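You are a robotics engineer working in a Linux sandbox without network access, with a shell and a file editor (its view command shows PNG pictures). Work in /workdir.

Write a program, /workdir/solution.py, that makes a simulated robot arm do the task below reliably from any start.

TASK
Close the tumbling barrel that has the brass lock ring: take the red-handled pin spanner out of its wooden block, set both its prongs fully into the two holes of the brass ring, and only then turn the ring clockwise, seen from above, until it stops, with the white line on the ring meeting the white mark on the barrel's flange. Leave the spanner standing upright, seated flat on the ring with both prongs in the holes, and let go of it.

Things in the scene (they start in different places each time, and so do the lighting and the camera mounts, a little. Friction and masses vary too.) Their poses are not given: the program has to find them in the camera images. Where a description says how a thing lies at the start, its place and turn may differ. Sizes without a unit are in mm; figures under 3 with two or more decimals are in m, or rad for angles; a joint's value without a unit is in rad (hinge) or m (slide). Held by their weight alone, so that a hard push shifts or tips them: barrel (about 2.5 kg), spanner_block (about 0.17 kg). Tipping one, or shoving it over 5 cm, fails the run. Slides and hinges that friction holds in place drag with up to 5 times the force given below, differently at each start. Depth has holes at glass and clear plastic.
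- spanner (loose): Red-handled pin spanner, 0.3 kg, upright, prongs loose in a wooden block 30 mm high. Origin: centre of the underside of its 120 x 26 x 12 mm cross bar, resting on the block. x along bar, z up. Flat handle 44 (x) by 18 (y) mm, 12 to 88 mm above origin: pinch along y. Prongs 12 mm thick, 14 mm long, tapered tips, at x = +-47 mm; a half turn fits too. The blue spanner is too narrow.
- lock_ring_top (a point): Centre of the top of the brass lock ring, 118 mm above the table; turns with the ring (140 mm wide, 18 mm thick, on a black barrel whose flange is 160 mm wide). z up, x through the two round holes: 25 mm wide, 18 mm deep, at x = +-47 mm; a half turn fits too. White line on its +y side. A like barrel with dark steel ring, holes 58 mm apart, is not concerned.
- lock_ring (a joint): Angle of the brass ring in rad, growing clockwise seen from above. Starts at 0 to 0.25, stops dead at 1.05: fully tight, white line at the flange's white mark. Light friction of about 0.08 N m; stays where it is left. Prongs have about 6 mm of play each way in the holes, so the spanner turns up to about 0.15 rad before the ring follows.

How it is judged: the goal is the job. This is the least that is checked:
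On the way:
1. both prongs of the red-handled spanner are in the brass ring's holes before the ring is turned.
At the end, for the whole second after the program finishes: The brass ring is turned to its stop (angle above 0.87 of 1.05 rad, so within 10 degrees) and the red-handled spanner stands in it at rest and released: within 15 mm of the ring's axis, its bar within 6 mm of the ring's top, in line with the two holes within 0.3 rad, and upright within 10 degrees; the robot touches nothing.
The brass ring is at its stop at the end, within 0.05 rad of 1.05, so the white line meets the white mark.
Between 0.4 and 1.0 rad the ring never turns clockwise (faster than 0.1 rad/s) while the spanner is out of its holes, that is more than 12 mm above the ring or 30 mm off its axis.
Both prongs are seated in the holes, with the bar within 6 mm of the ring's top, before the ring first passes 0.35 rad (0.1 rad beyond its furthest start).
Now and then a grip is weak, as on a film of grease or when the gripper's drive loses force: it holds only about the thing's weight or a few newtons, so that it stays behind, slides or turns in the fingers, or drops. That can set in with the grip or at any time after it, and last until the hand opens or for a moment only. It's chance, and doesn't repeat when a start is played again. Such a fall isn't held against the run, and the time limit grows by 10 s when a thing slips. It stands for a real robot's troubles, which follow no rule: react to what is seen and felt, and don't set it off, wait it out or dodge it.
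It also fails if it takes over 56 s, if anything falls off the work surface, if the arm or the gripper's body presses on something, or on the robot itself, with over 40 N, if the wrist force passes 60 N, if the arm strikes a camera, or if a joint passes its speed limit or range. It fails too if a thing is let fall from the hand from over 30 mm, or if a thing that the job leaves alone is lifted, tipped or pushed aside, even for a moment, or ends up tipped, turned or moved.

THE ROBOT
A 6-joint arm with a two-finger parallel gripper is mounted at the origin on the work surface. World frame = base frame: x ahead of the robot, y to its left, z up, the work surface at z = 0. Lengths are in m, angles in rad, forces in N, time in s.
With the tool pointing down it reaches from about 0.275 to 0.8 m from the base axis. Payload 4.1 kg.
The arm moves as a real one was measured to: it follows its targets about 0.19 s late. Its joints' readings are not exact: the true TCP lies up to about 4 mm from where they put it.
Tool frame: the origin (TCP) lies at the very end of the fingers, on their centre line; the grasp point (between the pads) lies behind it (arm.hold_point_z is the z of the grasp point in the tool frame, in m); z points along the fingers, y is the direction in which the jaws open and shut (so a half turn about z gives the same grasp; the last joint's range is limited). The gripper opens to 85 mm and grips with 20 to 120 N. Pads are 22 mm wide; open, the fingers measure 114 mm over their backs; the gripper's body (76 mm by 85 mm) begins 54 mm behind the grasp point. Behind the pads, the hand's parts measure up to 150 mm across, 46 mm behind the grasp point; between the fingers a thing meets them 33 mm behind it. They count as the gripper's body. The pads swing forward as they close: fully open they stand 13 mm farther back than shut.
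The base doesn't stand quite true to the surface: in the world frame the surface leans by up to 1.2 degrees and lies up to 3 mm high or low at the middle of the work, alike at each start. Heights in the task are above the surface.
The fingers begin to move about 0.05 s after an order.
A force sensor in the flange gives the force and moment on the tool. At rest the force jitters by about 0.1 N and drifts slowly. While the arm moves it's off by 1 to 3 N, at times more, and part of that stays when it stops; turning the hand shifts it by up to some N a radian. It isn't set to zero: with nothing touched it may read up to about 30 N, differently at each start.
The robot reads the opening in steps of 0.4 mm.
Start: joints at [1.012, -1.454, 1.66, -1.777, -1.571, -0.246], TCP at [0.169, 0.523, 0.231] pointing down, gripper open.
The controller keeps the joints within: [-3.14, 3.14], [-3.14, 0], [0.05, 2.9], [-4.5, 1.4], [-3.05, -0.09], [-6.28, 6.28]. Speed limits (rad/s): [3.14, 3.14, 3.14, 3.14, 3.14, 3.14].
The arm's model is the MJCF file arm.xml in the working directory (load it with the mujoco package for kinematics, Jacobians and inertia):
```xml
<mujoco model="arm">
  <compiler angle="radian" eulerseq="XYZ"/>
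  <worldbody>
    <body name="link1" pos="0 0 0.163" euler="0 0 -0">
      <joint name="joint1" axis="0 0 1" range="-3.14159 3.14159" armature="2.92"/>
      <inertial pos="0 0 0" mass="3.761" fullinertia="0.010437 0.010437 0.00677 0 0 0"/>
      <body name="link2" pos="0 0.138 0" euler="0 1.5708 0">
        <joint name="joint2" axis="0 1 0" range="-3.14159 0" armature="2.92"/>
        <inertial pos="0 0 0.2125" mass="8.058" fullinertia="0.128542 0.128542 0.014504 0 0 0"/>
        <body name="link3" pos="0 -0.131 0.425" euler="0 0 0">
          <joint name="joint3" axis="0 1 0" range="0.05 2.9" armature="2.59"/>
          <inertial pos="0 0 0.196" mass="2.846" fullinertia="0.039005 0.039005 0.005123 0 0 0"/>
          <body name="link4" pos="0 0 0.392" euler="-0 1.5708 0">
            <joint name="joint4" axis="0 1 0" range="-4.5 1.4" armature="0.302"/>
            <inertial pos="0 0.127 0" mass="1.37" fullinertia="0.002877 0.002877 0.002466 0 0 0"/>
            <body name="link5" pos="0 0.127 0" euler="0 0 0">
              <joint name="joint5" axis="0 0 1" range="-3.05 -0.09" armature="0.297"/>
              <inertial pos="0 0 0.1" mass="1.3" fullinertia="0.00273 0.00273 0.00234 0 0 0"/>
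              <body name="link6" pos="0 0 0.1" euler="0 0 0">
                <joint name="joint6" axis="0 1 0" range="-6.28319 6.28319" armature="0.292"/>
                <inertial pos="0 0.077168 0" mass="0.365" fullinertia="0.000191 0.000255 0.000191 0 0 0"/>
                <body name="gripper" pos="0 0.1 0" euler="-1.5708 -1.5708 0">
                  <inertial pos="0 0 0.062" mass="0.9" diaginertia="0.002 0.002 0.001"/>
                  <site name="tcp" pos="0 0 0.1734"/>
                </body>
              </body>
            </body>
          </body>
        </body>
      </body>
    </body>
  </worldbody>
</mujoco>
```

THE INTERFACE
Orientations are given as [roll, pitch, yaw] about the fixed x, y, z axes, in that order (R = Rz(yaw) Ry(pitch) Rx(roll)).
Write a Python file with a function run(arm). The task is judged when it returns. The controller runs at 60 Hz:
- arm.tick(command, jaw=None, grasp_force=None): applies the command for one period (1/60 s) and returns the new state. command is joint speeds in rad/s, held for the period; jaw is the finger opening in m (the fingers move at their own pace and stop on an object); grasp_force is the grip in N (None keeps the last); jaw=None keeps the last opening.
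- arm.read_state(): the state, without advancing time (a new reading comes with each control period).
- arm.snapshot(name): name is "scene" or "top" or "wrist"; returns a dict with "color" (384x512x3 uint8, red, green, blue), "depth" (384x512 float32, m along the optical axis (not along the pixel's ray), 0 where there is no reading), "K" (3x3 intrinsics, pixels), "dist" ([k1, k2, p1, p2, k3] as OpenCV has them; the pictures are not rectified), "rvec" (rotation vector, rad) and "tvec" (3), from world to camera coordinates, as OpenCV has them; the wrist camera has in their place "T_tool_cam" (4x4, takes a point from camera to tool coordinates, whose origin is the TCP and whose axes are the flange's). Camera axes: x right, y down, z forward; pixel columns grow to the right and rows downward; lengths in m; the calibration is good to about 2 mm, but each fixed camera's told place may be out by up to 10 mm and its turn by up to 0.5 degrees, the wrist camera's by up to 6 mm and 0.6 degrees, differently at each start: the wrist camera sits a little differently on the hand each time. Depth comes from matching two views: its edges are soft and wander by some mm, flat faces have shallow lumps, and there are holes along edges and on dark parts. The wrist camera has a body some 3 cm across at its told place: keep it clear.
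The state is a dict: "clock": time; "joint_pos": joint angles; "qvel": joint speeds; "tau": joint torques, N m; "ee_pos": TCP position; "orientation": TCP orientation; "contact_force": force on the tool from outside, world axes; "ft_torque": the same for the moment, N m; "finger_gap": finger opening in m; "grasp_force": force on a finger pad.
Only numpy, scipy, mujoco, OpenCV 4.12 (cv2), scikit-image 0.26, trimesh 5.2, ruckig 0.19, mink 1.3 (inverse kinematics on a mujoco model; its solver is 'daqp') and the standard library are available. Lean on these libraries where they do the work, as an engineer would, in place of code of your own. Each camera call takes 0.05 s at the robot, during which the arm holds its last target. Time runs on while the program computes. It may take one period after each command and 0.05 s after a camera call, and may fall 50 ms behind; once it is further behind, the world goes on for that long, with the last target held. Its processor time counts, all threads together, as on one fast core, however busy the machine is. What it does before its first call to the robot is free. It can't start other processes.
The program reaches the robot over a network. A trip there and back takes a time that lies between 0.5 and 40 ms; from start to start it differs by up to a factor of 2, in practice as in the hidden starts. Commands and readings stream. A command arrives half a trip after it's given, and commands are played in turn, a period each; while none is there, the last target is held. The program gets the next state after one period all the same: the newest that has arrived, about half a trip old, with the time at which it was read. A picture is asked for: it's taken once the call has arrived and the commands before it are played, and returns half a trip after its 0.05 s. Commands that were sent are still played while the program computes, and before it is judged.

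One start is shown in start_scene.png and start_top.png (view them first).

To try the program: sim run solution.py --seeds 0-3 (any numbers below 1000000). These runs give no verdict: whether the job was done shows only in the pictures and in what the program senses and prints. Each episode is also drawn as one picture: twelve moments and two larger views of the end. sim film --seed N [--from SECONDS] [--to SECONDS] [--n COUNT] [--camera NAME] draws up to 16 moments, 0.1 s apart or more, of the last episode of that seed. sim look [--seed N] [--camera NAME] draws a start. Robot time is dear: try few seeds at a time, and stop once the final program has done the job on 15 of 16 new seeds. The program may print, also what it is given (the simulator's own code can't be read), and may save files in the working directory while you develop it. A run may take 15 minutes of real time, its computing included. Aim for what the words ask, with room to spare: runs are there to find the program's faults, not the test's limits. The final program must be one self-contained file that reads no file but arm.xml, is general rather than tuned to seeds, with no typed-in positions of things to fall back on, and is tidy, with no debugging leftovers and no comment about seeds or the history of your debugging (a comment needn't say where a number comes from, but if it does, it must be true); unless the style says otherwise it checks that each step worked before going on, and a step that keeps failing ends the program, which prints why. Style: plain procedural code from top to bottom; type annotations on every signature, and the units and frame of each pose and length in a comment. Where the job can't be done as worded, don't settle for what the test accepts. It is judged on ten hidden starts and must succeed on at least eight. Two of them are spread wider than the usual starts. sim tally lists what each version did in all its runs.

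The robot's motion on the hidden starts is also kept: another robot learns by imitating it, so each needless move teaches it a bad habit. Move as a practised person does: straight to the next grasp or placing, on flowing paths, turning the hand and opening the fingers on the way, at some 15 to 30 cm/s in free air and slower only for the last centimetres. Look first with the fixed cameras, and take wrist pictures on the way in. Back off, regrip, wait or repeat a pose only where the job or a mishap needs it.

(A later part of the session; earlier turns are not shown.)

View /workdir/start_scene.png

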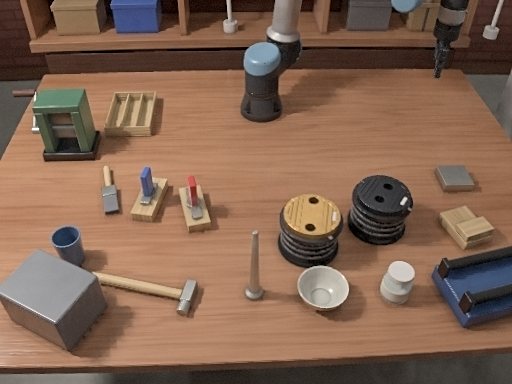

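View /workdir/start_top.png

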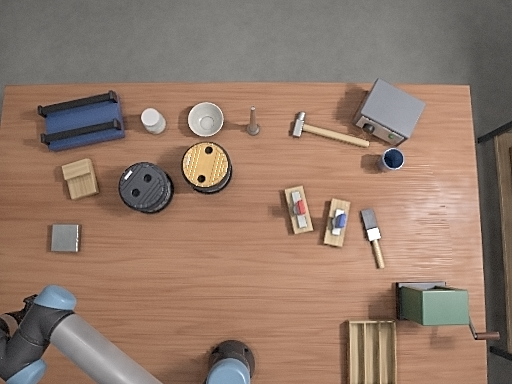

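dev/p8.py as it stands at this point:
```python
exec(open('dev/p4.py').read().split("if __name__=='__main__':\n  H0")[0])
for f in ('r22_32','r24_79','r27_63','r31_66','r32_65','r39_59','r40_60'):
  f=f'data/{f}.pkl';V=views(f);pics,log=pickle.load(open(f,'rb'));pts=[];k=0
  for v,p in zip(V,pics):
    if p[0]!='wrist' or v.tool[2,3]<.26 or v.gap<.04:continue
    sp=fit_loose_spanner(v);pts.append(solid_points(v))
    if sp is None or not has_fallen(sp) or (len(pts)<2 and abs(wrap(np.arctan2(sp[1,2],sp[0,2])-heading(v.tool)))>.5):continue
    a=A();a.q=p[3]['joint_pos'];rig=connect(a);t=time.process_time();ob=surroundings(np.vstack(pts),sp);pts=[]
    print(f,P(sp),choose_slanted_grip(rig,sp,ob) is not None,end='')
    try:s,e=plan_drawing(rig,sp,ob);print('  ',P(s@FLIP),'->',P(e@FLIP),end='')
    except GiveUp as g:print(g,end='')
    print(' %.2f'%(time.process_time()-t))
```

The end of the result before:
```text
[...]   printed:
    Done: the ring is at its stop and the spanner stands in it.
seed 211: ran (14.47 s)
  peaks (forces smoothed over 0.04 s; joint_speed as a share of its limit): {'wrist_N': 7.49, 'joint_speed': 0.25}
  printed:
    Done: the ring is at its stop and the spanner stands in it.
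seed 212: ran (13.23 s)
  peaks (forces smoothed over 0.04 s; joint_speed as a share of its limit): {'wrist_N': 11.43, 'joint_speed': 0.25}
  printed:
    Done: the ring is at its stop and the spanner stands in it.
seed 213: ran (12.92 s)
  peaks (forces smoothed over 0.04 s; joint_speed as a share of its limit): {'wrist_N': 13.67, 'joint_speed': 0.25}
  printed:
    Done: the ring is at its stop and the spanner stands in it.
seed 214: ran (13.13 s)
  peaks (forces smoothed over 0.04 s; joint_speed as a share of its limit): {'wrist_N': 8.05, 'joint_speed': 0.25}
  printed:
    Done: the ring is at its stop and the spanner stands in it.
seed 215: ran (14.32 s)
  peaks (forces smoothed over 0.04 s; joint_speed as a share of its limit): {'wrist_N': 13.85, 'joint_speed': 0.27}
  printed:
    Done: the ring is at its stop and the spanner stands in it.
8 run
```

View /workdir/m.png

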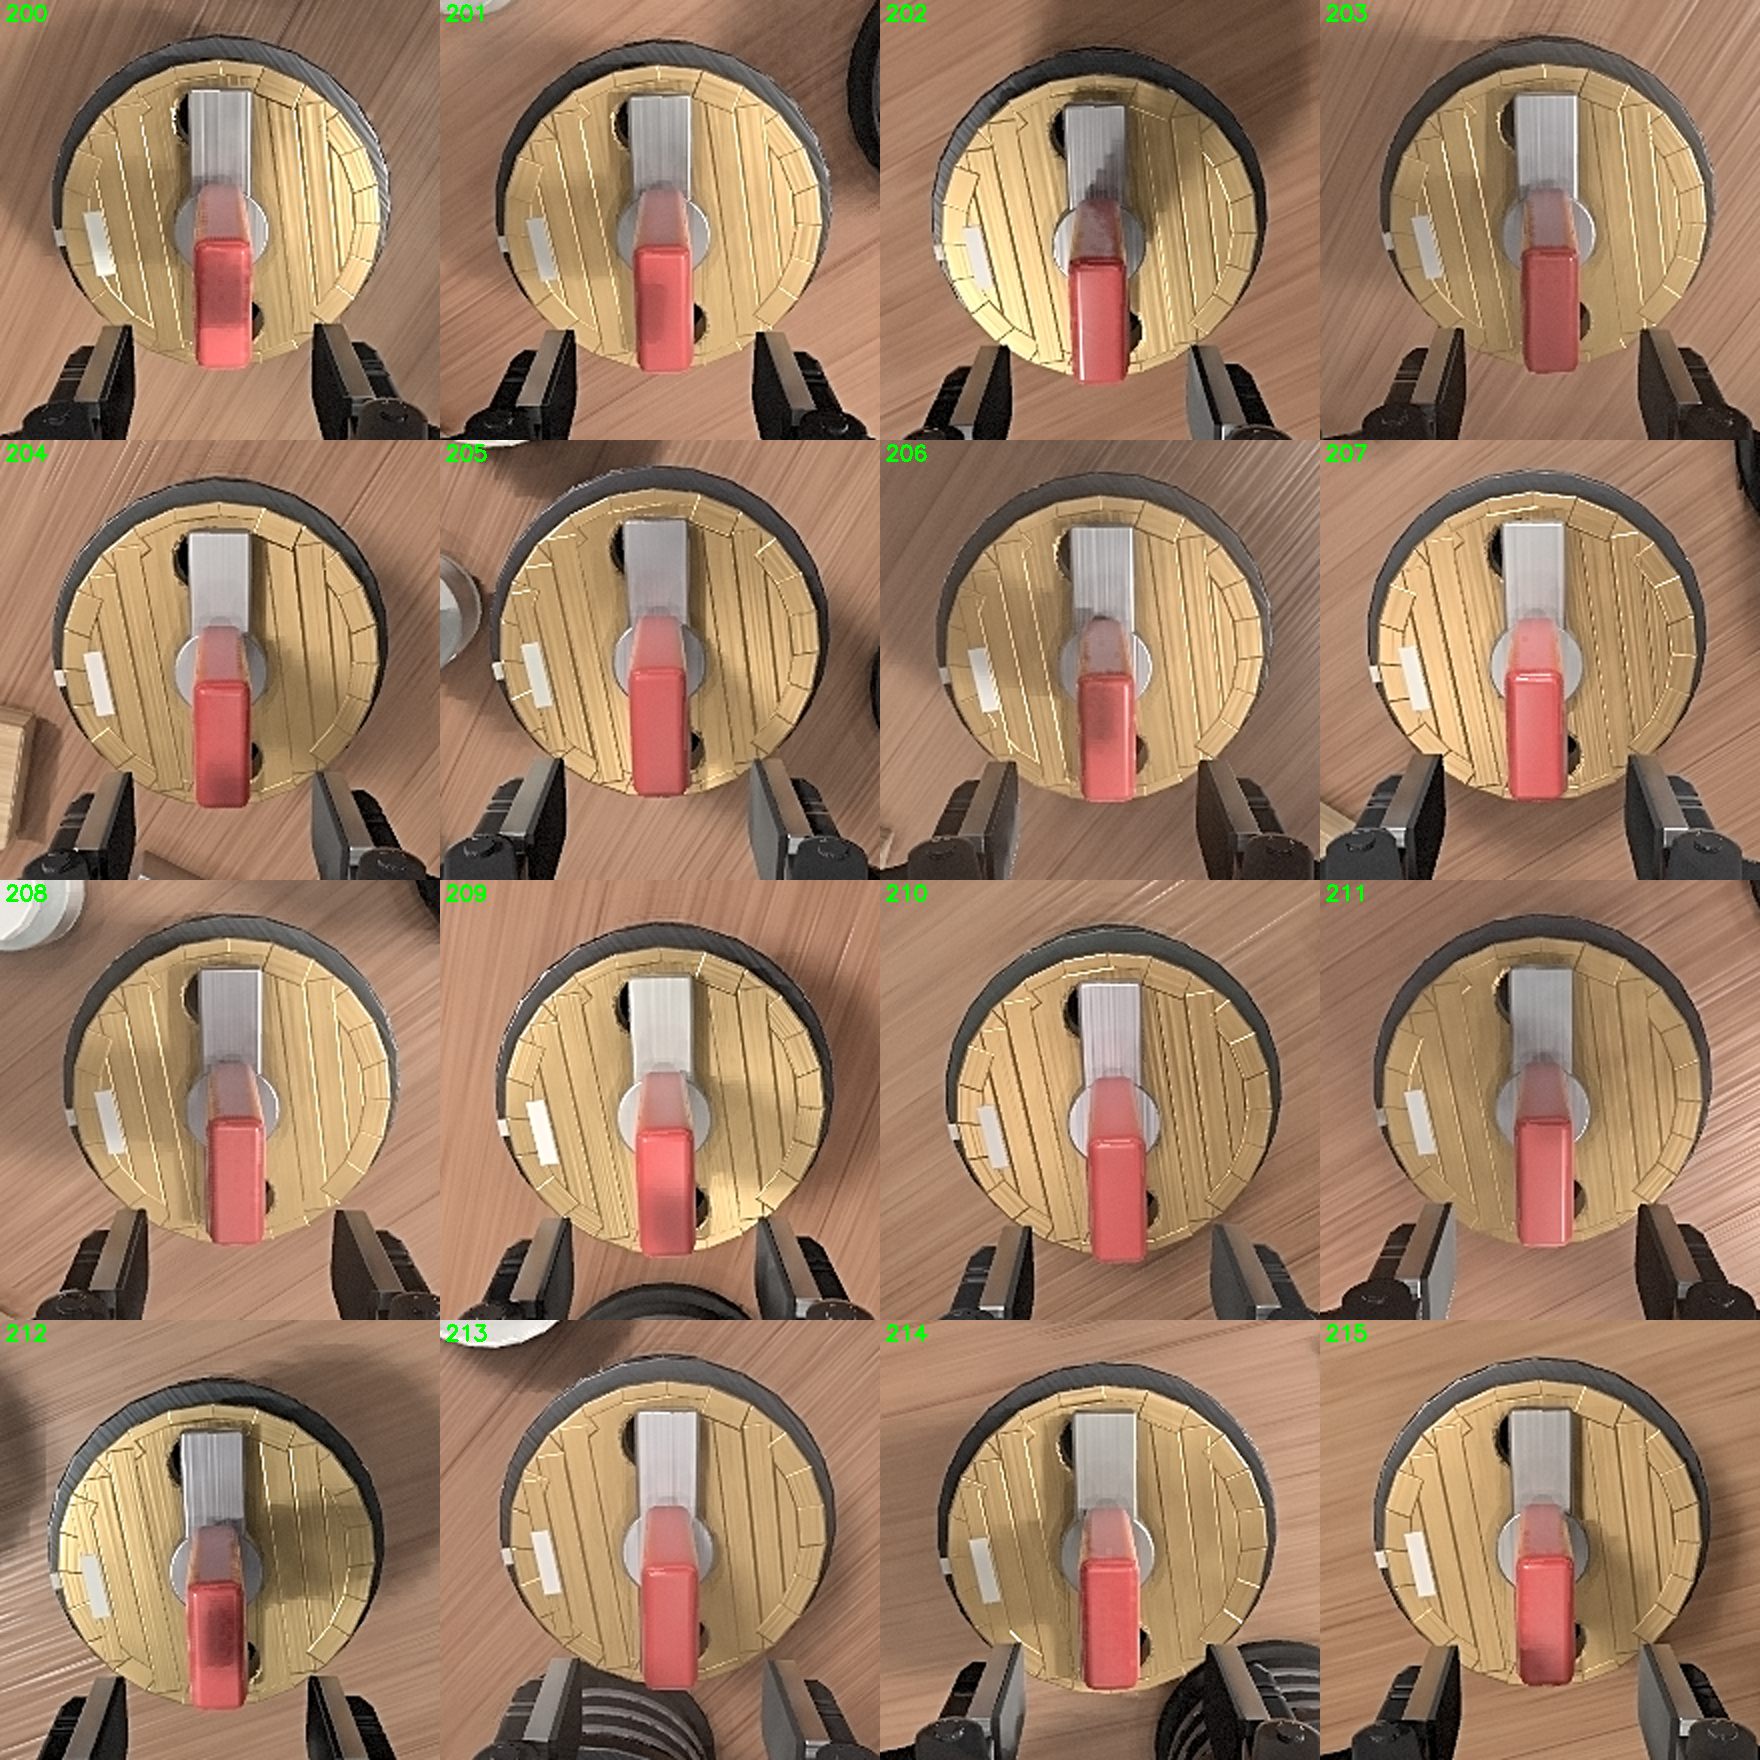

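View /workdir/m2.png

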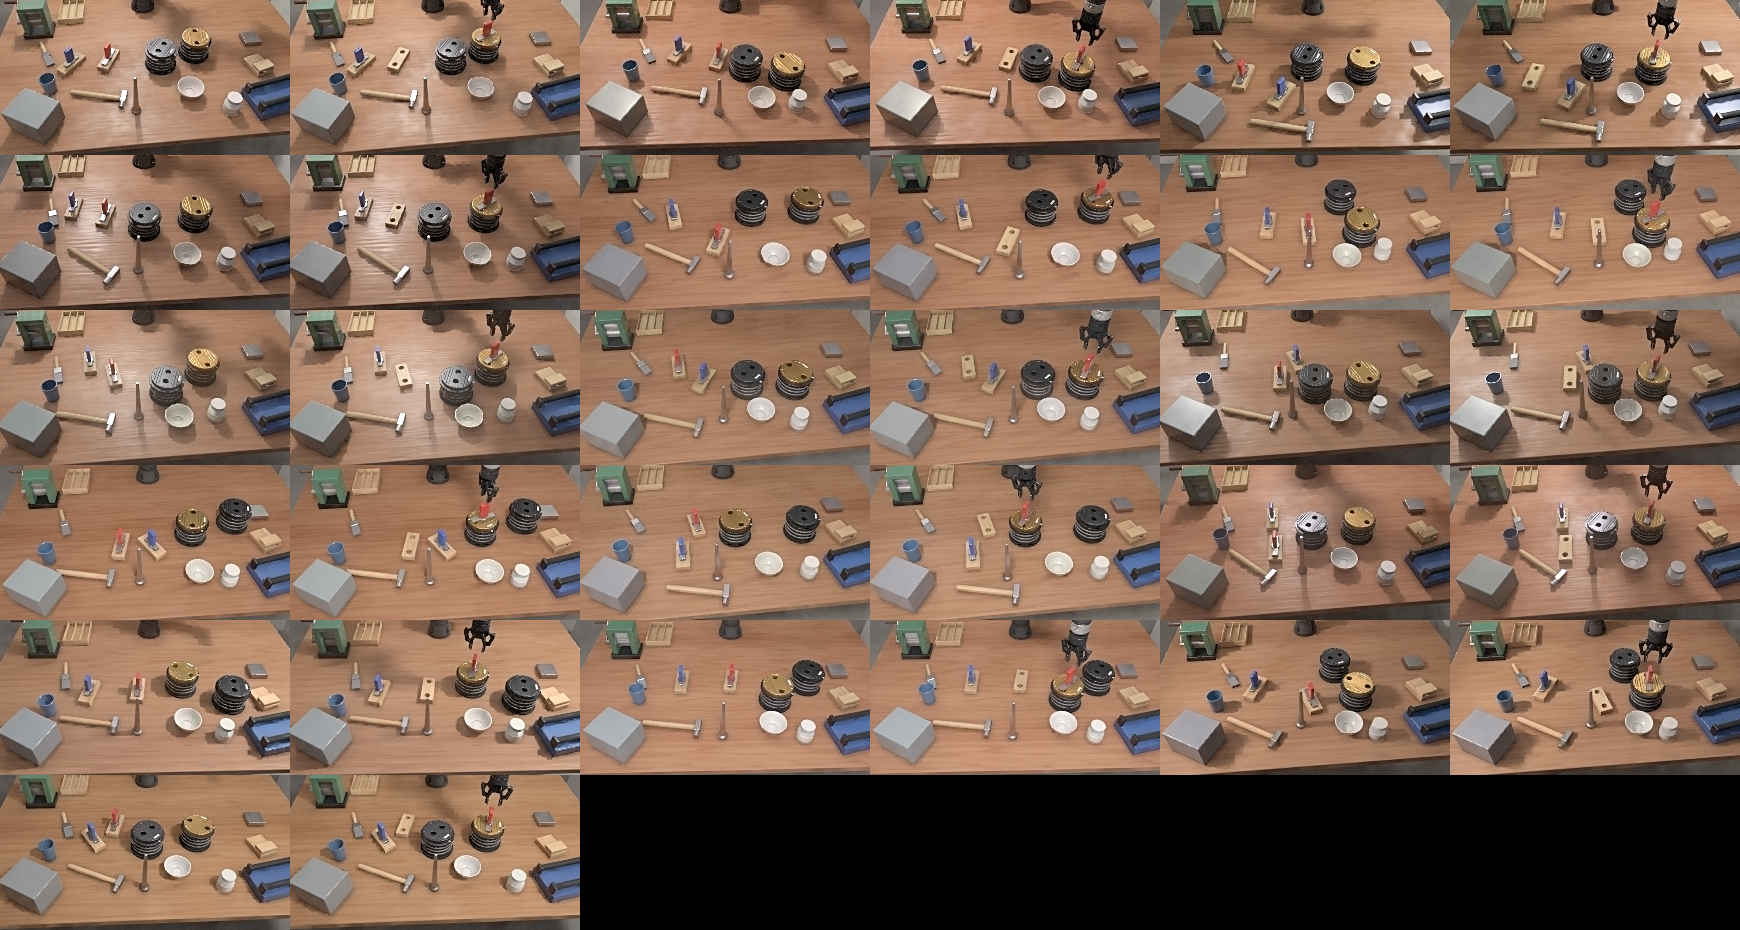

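```bash
cd /workdir; OPENBLAS_NUM_THREADS=1 python dev/p8.py | cut -c1-75; cat > dev/p15.py <<'E'
exec(open('dev/p4.py').read().split("if __name__=='__main__':\n  H0")[0])
import ast
t=ast.parse(open('solution.py').read())
print('unannotated',[n.name for n in ast.walk(t) if isinstance(n,ast.FunctionDef) and (n.returns is None or any(a.annotation is None for a in n.args.args))])
for f in('r41_61','r42_62','r43_63'):
    V=views(f'data/{f}.pkl');pics,_=pickle.load(open(f'data/{f}.pkl','rb'))
    L=[(v,p) for v,p in zip(V,pics) if p[0]=='wrist' and v.tool[2,3]>.26 and v.gap>.04]
    v,p=L[-1];a=A();a.q=p[3]['joint_pos'].copy();rig=connect(a);_l=look;look=lambda r,n='wrist':v
    print(f,P(search(rig,Job(None,spot_spanner(V[0]),top_grip(),0,None))[1]));look=_l
    for w in V[3:]:
        if abs(w.gap-.0435)<.002 and lean(w.tool@FLIP)>.8:
            j=Job(None,None,slanted_grip(np.array([0,1.,0]),1.05,.055),0,None);print('  ',update_grip(w,j),P(j.grip@FLIP))
E
python dev/p15.py; grep -niE 'seed|debug|todo' solution.py; sim tally solution.py | tail -20; rm -f m.png m2.png
```

```text
data/r22_32.pkl  562.9 -142.4   21.0   66.6   -6.3 -156.6 True    514.2 -16
data/r24_79.pkl  500.7   61.0   22.4   91.1   -5.7  168.0 False    550.8   
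data/r27_63.pkl  506.3 -202.3   20.1   66.5    5.8  162.0 True    556.5 -21
data/r27_63.pkl  507.2 -202.2   20.1   66.2    5.1  162.8 True    557.7 -21
data/r31_66.pkl  506.2   29.9   24.0   98.3    1.0  171.9 False    557.7   
data/r31_66.pkl  574.0   34.8   24.5   98.7    1.0  166.3 True    523.4   4
data/r32_65.pkl  608.4 -109.7   24.7   98.8    0.4 -175.8 False    660.3 -1
data/r32_65.pkl  678.2 -108.6   24.7   98.8    0.6 -176.5 True    730.2 -10
data/r39_59.pkl  457.4  -67.8   26.3   98.4    1.0  159.8 False    408.5  -
data/r39_59.pkl  406.2  -21.7   25.3   98.1    0.8  159.5 False    454.7  -
data/r39_59.pkl  393.9   50.1   24.5   98.4    0.2  159.9 False    442.5   
data/r39_59.pkl  379.4  120.4   23.2   97.9    0.7  157.5 False    331.1  1
data/r39_59.pkl  347.4  181.9   22.1   97.9    0.6  156.6 False    299.4  2
data/r40_60.pkl  316.2   43.5   23.3   97.4    1.0   87.8 False    317.6   
data/r40_60.pkl  350.2  100.4   22.6   97.5    1.2   87.1 False    352.2  1
data/r40_60.pkl  414.5  124.1   22.3   97.0    1.1   86.5 False    417.0  1
data/r40_60.pkl  402.5  194.3   21.7   97.4    1.2   85.9 False    405.6  2
data/r40_60.pkl  338.6  217.1   20.7   97.1    1.1   87.0 True    340.7  26
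unannotated []
r41_61  604.5  125.9  122.6   -2.4   -0.0   28.8
   True    0.0   -1.7   52.2   -0.0  -60.4  -90.0
   True    0.0   -1.7   52.0   -0.0  -60.5  -90.0
r42_62  570.0   21.3  121.6   -1.9   -0.6   14.7
   True   -0.0   -4.9   54.1   -0.0  -60.8  -90.0
   True   -0.0   -4.7   54.0    0.0  -60.4  -90.0
r43_63  555.4  150.3  119.8   -0.6   -0.7   -7.9
   True    0.0   -2.8   46.0    0.0  -76.0  -90.0
   True   -0.0   -2.7   45.8   -0.0  -76.0  -90.0
versions 1-11: 41 runs
version 12, dev/try_twist.py: 1 runs, on seeds 17; peak wrist force 62 N, highest fall 0 mm, largest shift of a thing to be left alone 0 mm
version 13, dev/try_lift.py: 1 runs, on seeds 15; peak wrist force 9 N, highest fall 1 mm, largest shift of a thing to be left alone 5 mm
version 14, dev/try_slide.py: 1 runs, on seeds 16; peak wrist force 10 N, highest fall 0 mm, largest shift of a thing to be left alone 0 mm
version 15, dev/try_twist.py: 1 runs, on seeds 17; peak wrist force 14 N, highest fall 0 mm, largest shift of a thing to be left alone 1 mm
version 16, dev/try_late.py: 1 runs, on seeds 18; peak wrist force 28 N, highest fall 17 mm, largest shift of a thing to be left alone 0 mm
version 17, dev/try_late.py: 1 runs, on seeds 18; peak wrist force 11 N, highest fall 14 mm, largest shift of a thing to be left alone 0 mm
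version 18, dev/try_drop.py: 2 runs, on seeds 16,19; peak wrist force 12 N, highest fall 96 mm, largest shift of a thing to be left alone 0 mm
version 19, dev/try_drop.py: 3 runs, on seeds 16,19-20; peak wrist force 16 N, highest fall 88 mm, largest shift of a thing to be left alone 54 mm
version 20, solution.py: 8 runs, on seeds 100-107; peak wrist force 16 N, highest fall 0 mm, largest shift of a thing to be left alone 0 mm
version 21, dev/t1.py: 1 runs, on seeds 106; peak wrist force 10 N, highest fall 0 mm, largest shift of a thing to be left alone 0 mm
version 22, solution.py: 8 runs, on seeds 200-207; peak wrist force 13 N, highest fall 0 mm, largest shift of a thing to be left alone 0 mm
version 23, solution.py as it stands: 8 runs, on seeds 208-215; peak wrist force 14 N, highest fall 0 mm, largest shift of a thing to be left alone 0 mm
```

```bash
cd /workdir; sim tally | cut -c1-200 | head -14; sim tally dev/try_drop.py | cut -c1-200 | head -14; for s in 16 19 20; do sim film --seed $s --from 5.5 --to 35 --n 16 --camera top; done; sim film --seed 15 --from 4 --to 13 --n 16 --camera wrist
```

```text
versions 1-11: 41 runs
version 12, dev/try_twist.py: 1 runs, on seeds 17; peak wrist force 62 N, highest fall 0 mm, largest shift of a thing to be left alone 0 mm
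version 13, dev/try_lift.py: 1 runs, on seeds 15; peak wrist force 9 N, highest fall 1 mm, largest shift of a thing to be left alone 5 mm
version 14, dev/try_slide.py: 1 runs, on seeds 16; peak wrist force 10 N, highest fall 0 mm, largest shift of a thing to be left alone 0 mm
version 15, dev/try_twist.py: 1 runs, on seeds 17; peak wrist force 14 N, highest fall 0 mm, largest shift of a thing to be left alone 1 mm
version 16, dev/try_late.py: 1 runs, on seeds 18; peak wrist force 28 N, highest fall 17 mm, largest shift of a thing to be left alone 0 mm
version 17, dev/try_late.py: 1 runs, on seeds 18; peak wrist force 11 N, highest fall 14 mm, largest shift of a thing to be left alone 0 mm
version 18, dev/try_drop.py: 2 runs, on seeds 16,19; peak wrist force 12 N, highest fall 96 mm, largest shift of a thing to be left alone 0 mm
version 19, dev/try_drop.py: 3 runs, on seeds 16,19-20; peak wrist force 16 N, highest fall 88 mm, largest shift of a thing to be left alone 54 mm
version 20, solution.py: 8 runs, on seeds 100-107; peak wrist force 16 N, highest fall 0 mm, largest shift of a thing to be left alone 0 mm
version 21, dev/t1.py: 1 runs, on seeds 106; peak wrist force 10 N, highest fall 0 mm, largest shift of a thing to be left alone 0 mm
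version 22, solution.py: 8 runs, on seeds 200-207; peak wrist force 13 N, highest fall 0 mm, largest shift of a thing to be left alone 0 mm
version 23, solution.py as it stands: 8 runs, on seeds 208-215; peak wrist force 14 N, highest fall 0 mm, largest shift of a thing to be left alone 0 mm
versions 1-11: 41 runs
version 12, dev/try_twist.py: 1 runs, on seeds 17; peak wrist force 62 N, highest fall 0 mm, largest shift of a thing to be left alone 0 mm
version 13, dev/try_lift.py: 1 runs, on seeds 15; peak wrist force 9 N, highest fall 1 mm, largest shift of a thing to be left alone 5 mm
version 14, dev/try_slide.py: 1 runs, on seeds 16; peak wrist force 10 N, highest fall 0 mm, largest shift of a thing to be left alone 0 mm
version 15, dev/try_twist.py: 1 runs, on seeds 17; peak wrist force 14 N, highest fall 0 mm, largest shift of a thing to be left alone 1 mm
version 16, dev/try_late.py: 1 runs, on seeds 18; peak wrist force 28 N, highest fall 17 mm, largest shift of a thing to be left alone 0 mm
version 17, dev/try_late.py: 1 runs, on seeds 18; peak wrist force 11 N, highest fall 14 mm, largest shift of a thing to be left alone 0 mm
version 18, dev/try_drop.py: 2 runs, on seeds 16,19; peak wrist force 12 N, highest fall 96 mm, largest shift of a thing to be left alone 0 mm
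version 19, dev/try_drop.py as it stands: 3 runs, on seeds 16,19-20; peak wrist force 16 N, highest fall 88 mm, largest shift of a thing to be left alone 54 mm
version 20, solution.py: 8 runs, on seeds 100-107; peak wrist force 16 N, highest fall 0 mm, largest shift of a thing to be left alone 0 mm
version 21, dev/t1.py: 1 runs, on seeds 106; peak wrist force 10 N, highest fall 0 mm, largest shift of a thing to be left alone 0 mm
version 22, solution.py: 8 runs, on seeds 200-207; peak wrist force 13 N, highest fall 0 mm, largest shift of a thing to be left alone 0 mm
version 23, solution.py: 8 runs, on seeds 208-215; peak wrist force 14 N, highest fall 0 mm, largest shift of a thing to be left alone 0 mm
picture: /workdir/pics/part_3_16.png
picture: /workdir/pics/part_4_19.png
picture: /workdir/pics/part_5_20.png
picture: /workdir/pics/part_6_15.png
```

View /workdir/pics/part_4_19.png

View /workdir/pics/part_5_20.png

View /workdir/pics/part_6_15.png

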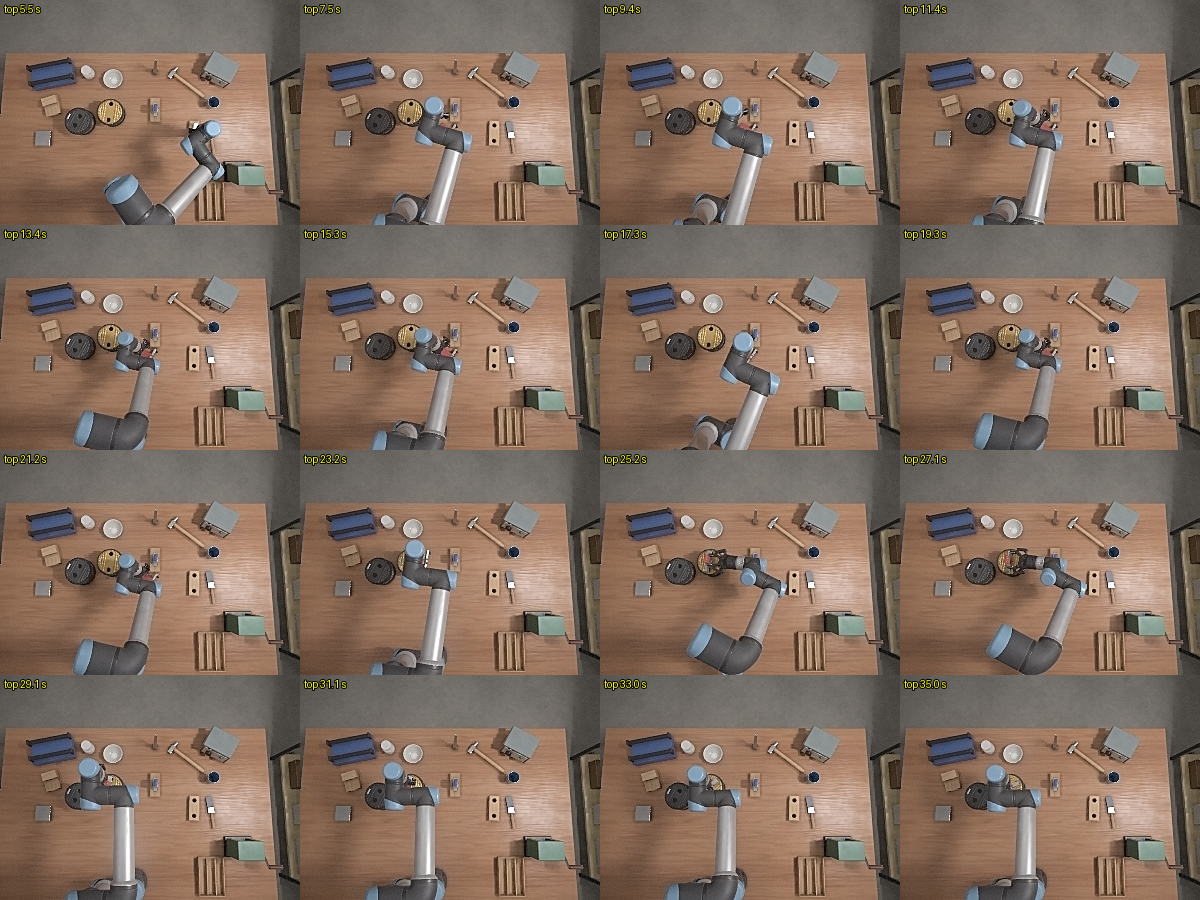

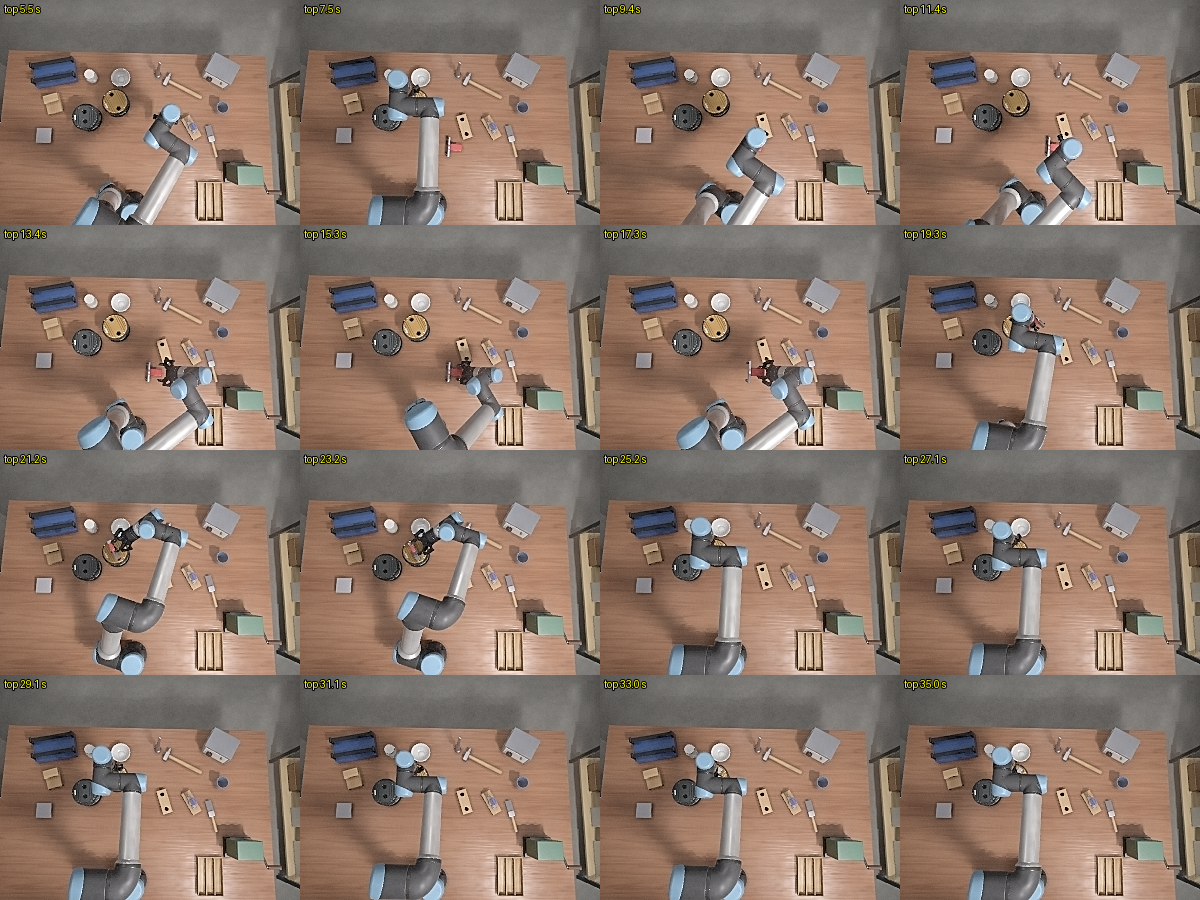

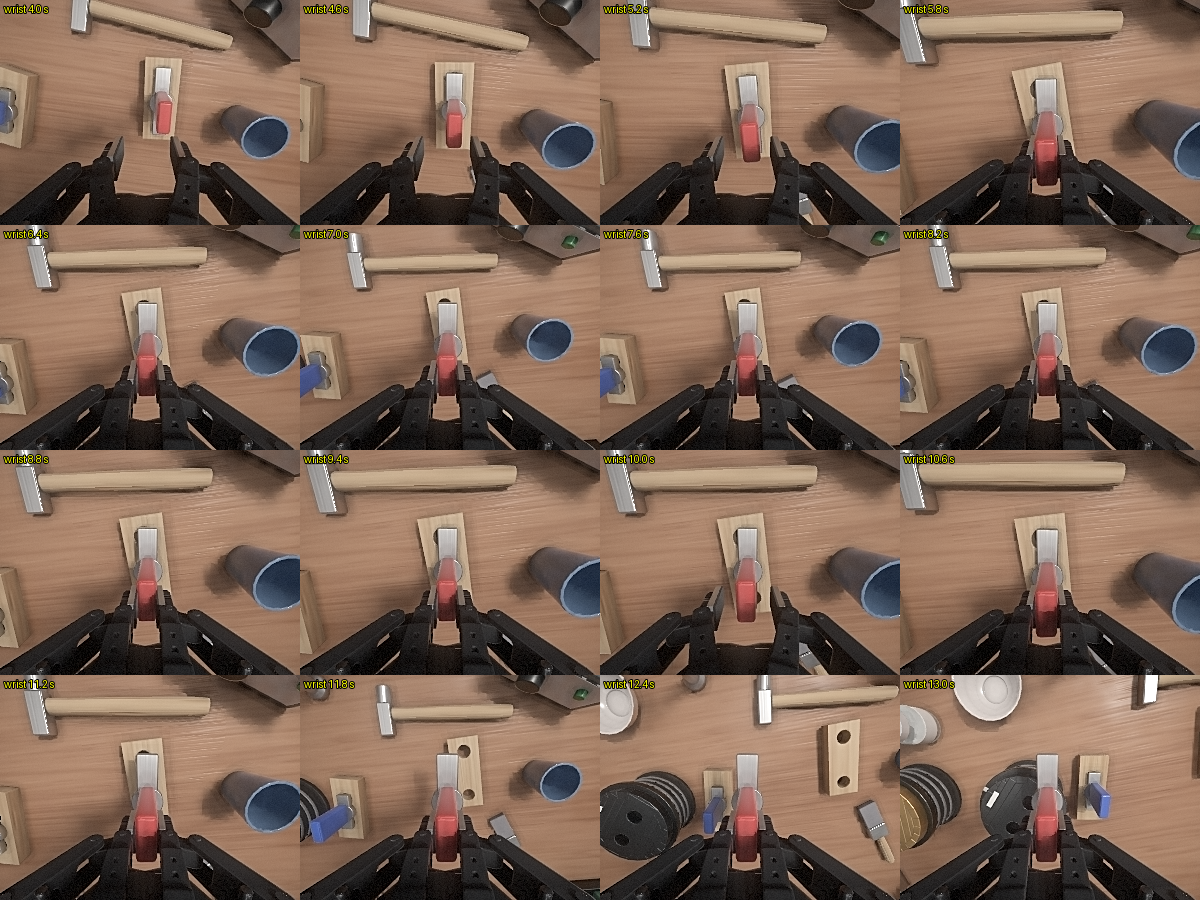

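```bash
cd /workdir; sim film --seed 20 --from 19 --to 25 --n 16 --camera scene
```

View /workdir/pics/part_7_20.png

```text
picture: /workdir/pics/part_7_20.png
```

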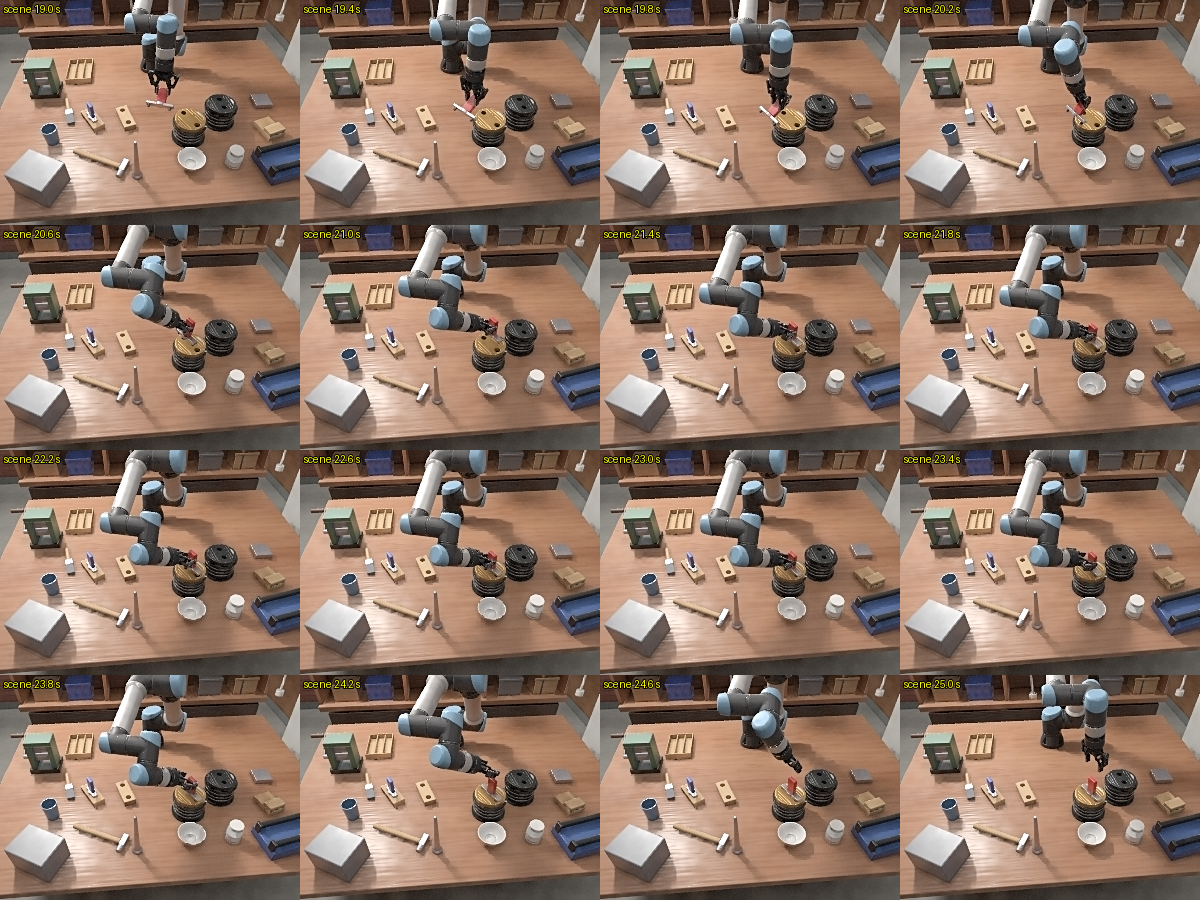

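```bash
cd /workdir; for s in 16 19 20; do sim film --seed $s --from 0 --to 40 --n 16 --camera scene; done; python - <<'E'
import cv2,numpy as np
R=[]
for n,s in((8,16),(9,19),(10,20)):
    im=cv2.imread(f'pics/part_{n}_{s}.png');R.append(cv2.resize(np.hstack([im[60:210,0:300],im[60:210,900:1200],im[735:885,900:1200]]),None,fx=2.2,fy=2.2,interpolation=cv2.INTER_CUBIC))
cv2.imwrite('pics/cmp.png',np.vstack(R))
E
```

View /workdir/pics/cmp.png

```text
picture: /workdir/pics/part_8_16.png
picture: /workdir/pics/part_9_19.png
picture: /workdir/pics/part_10_20.png
```

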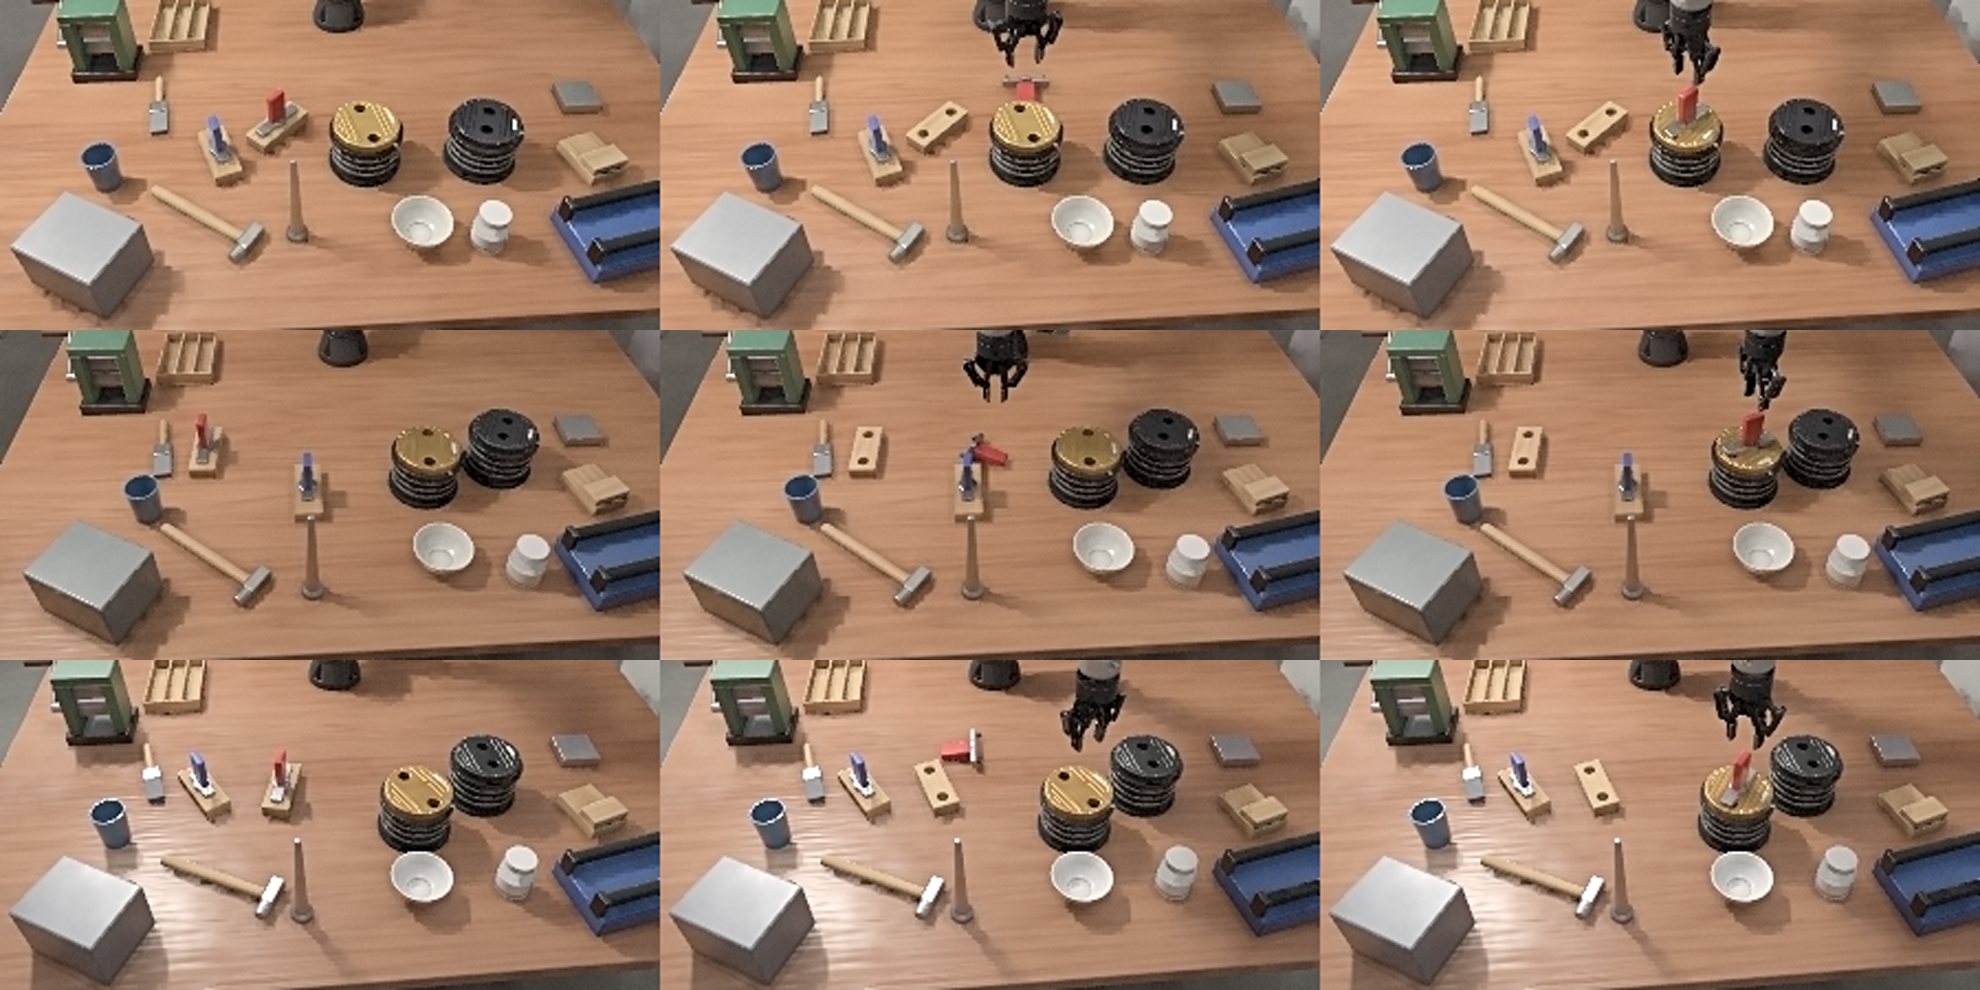

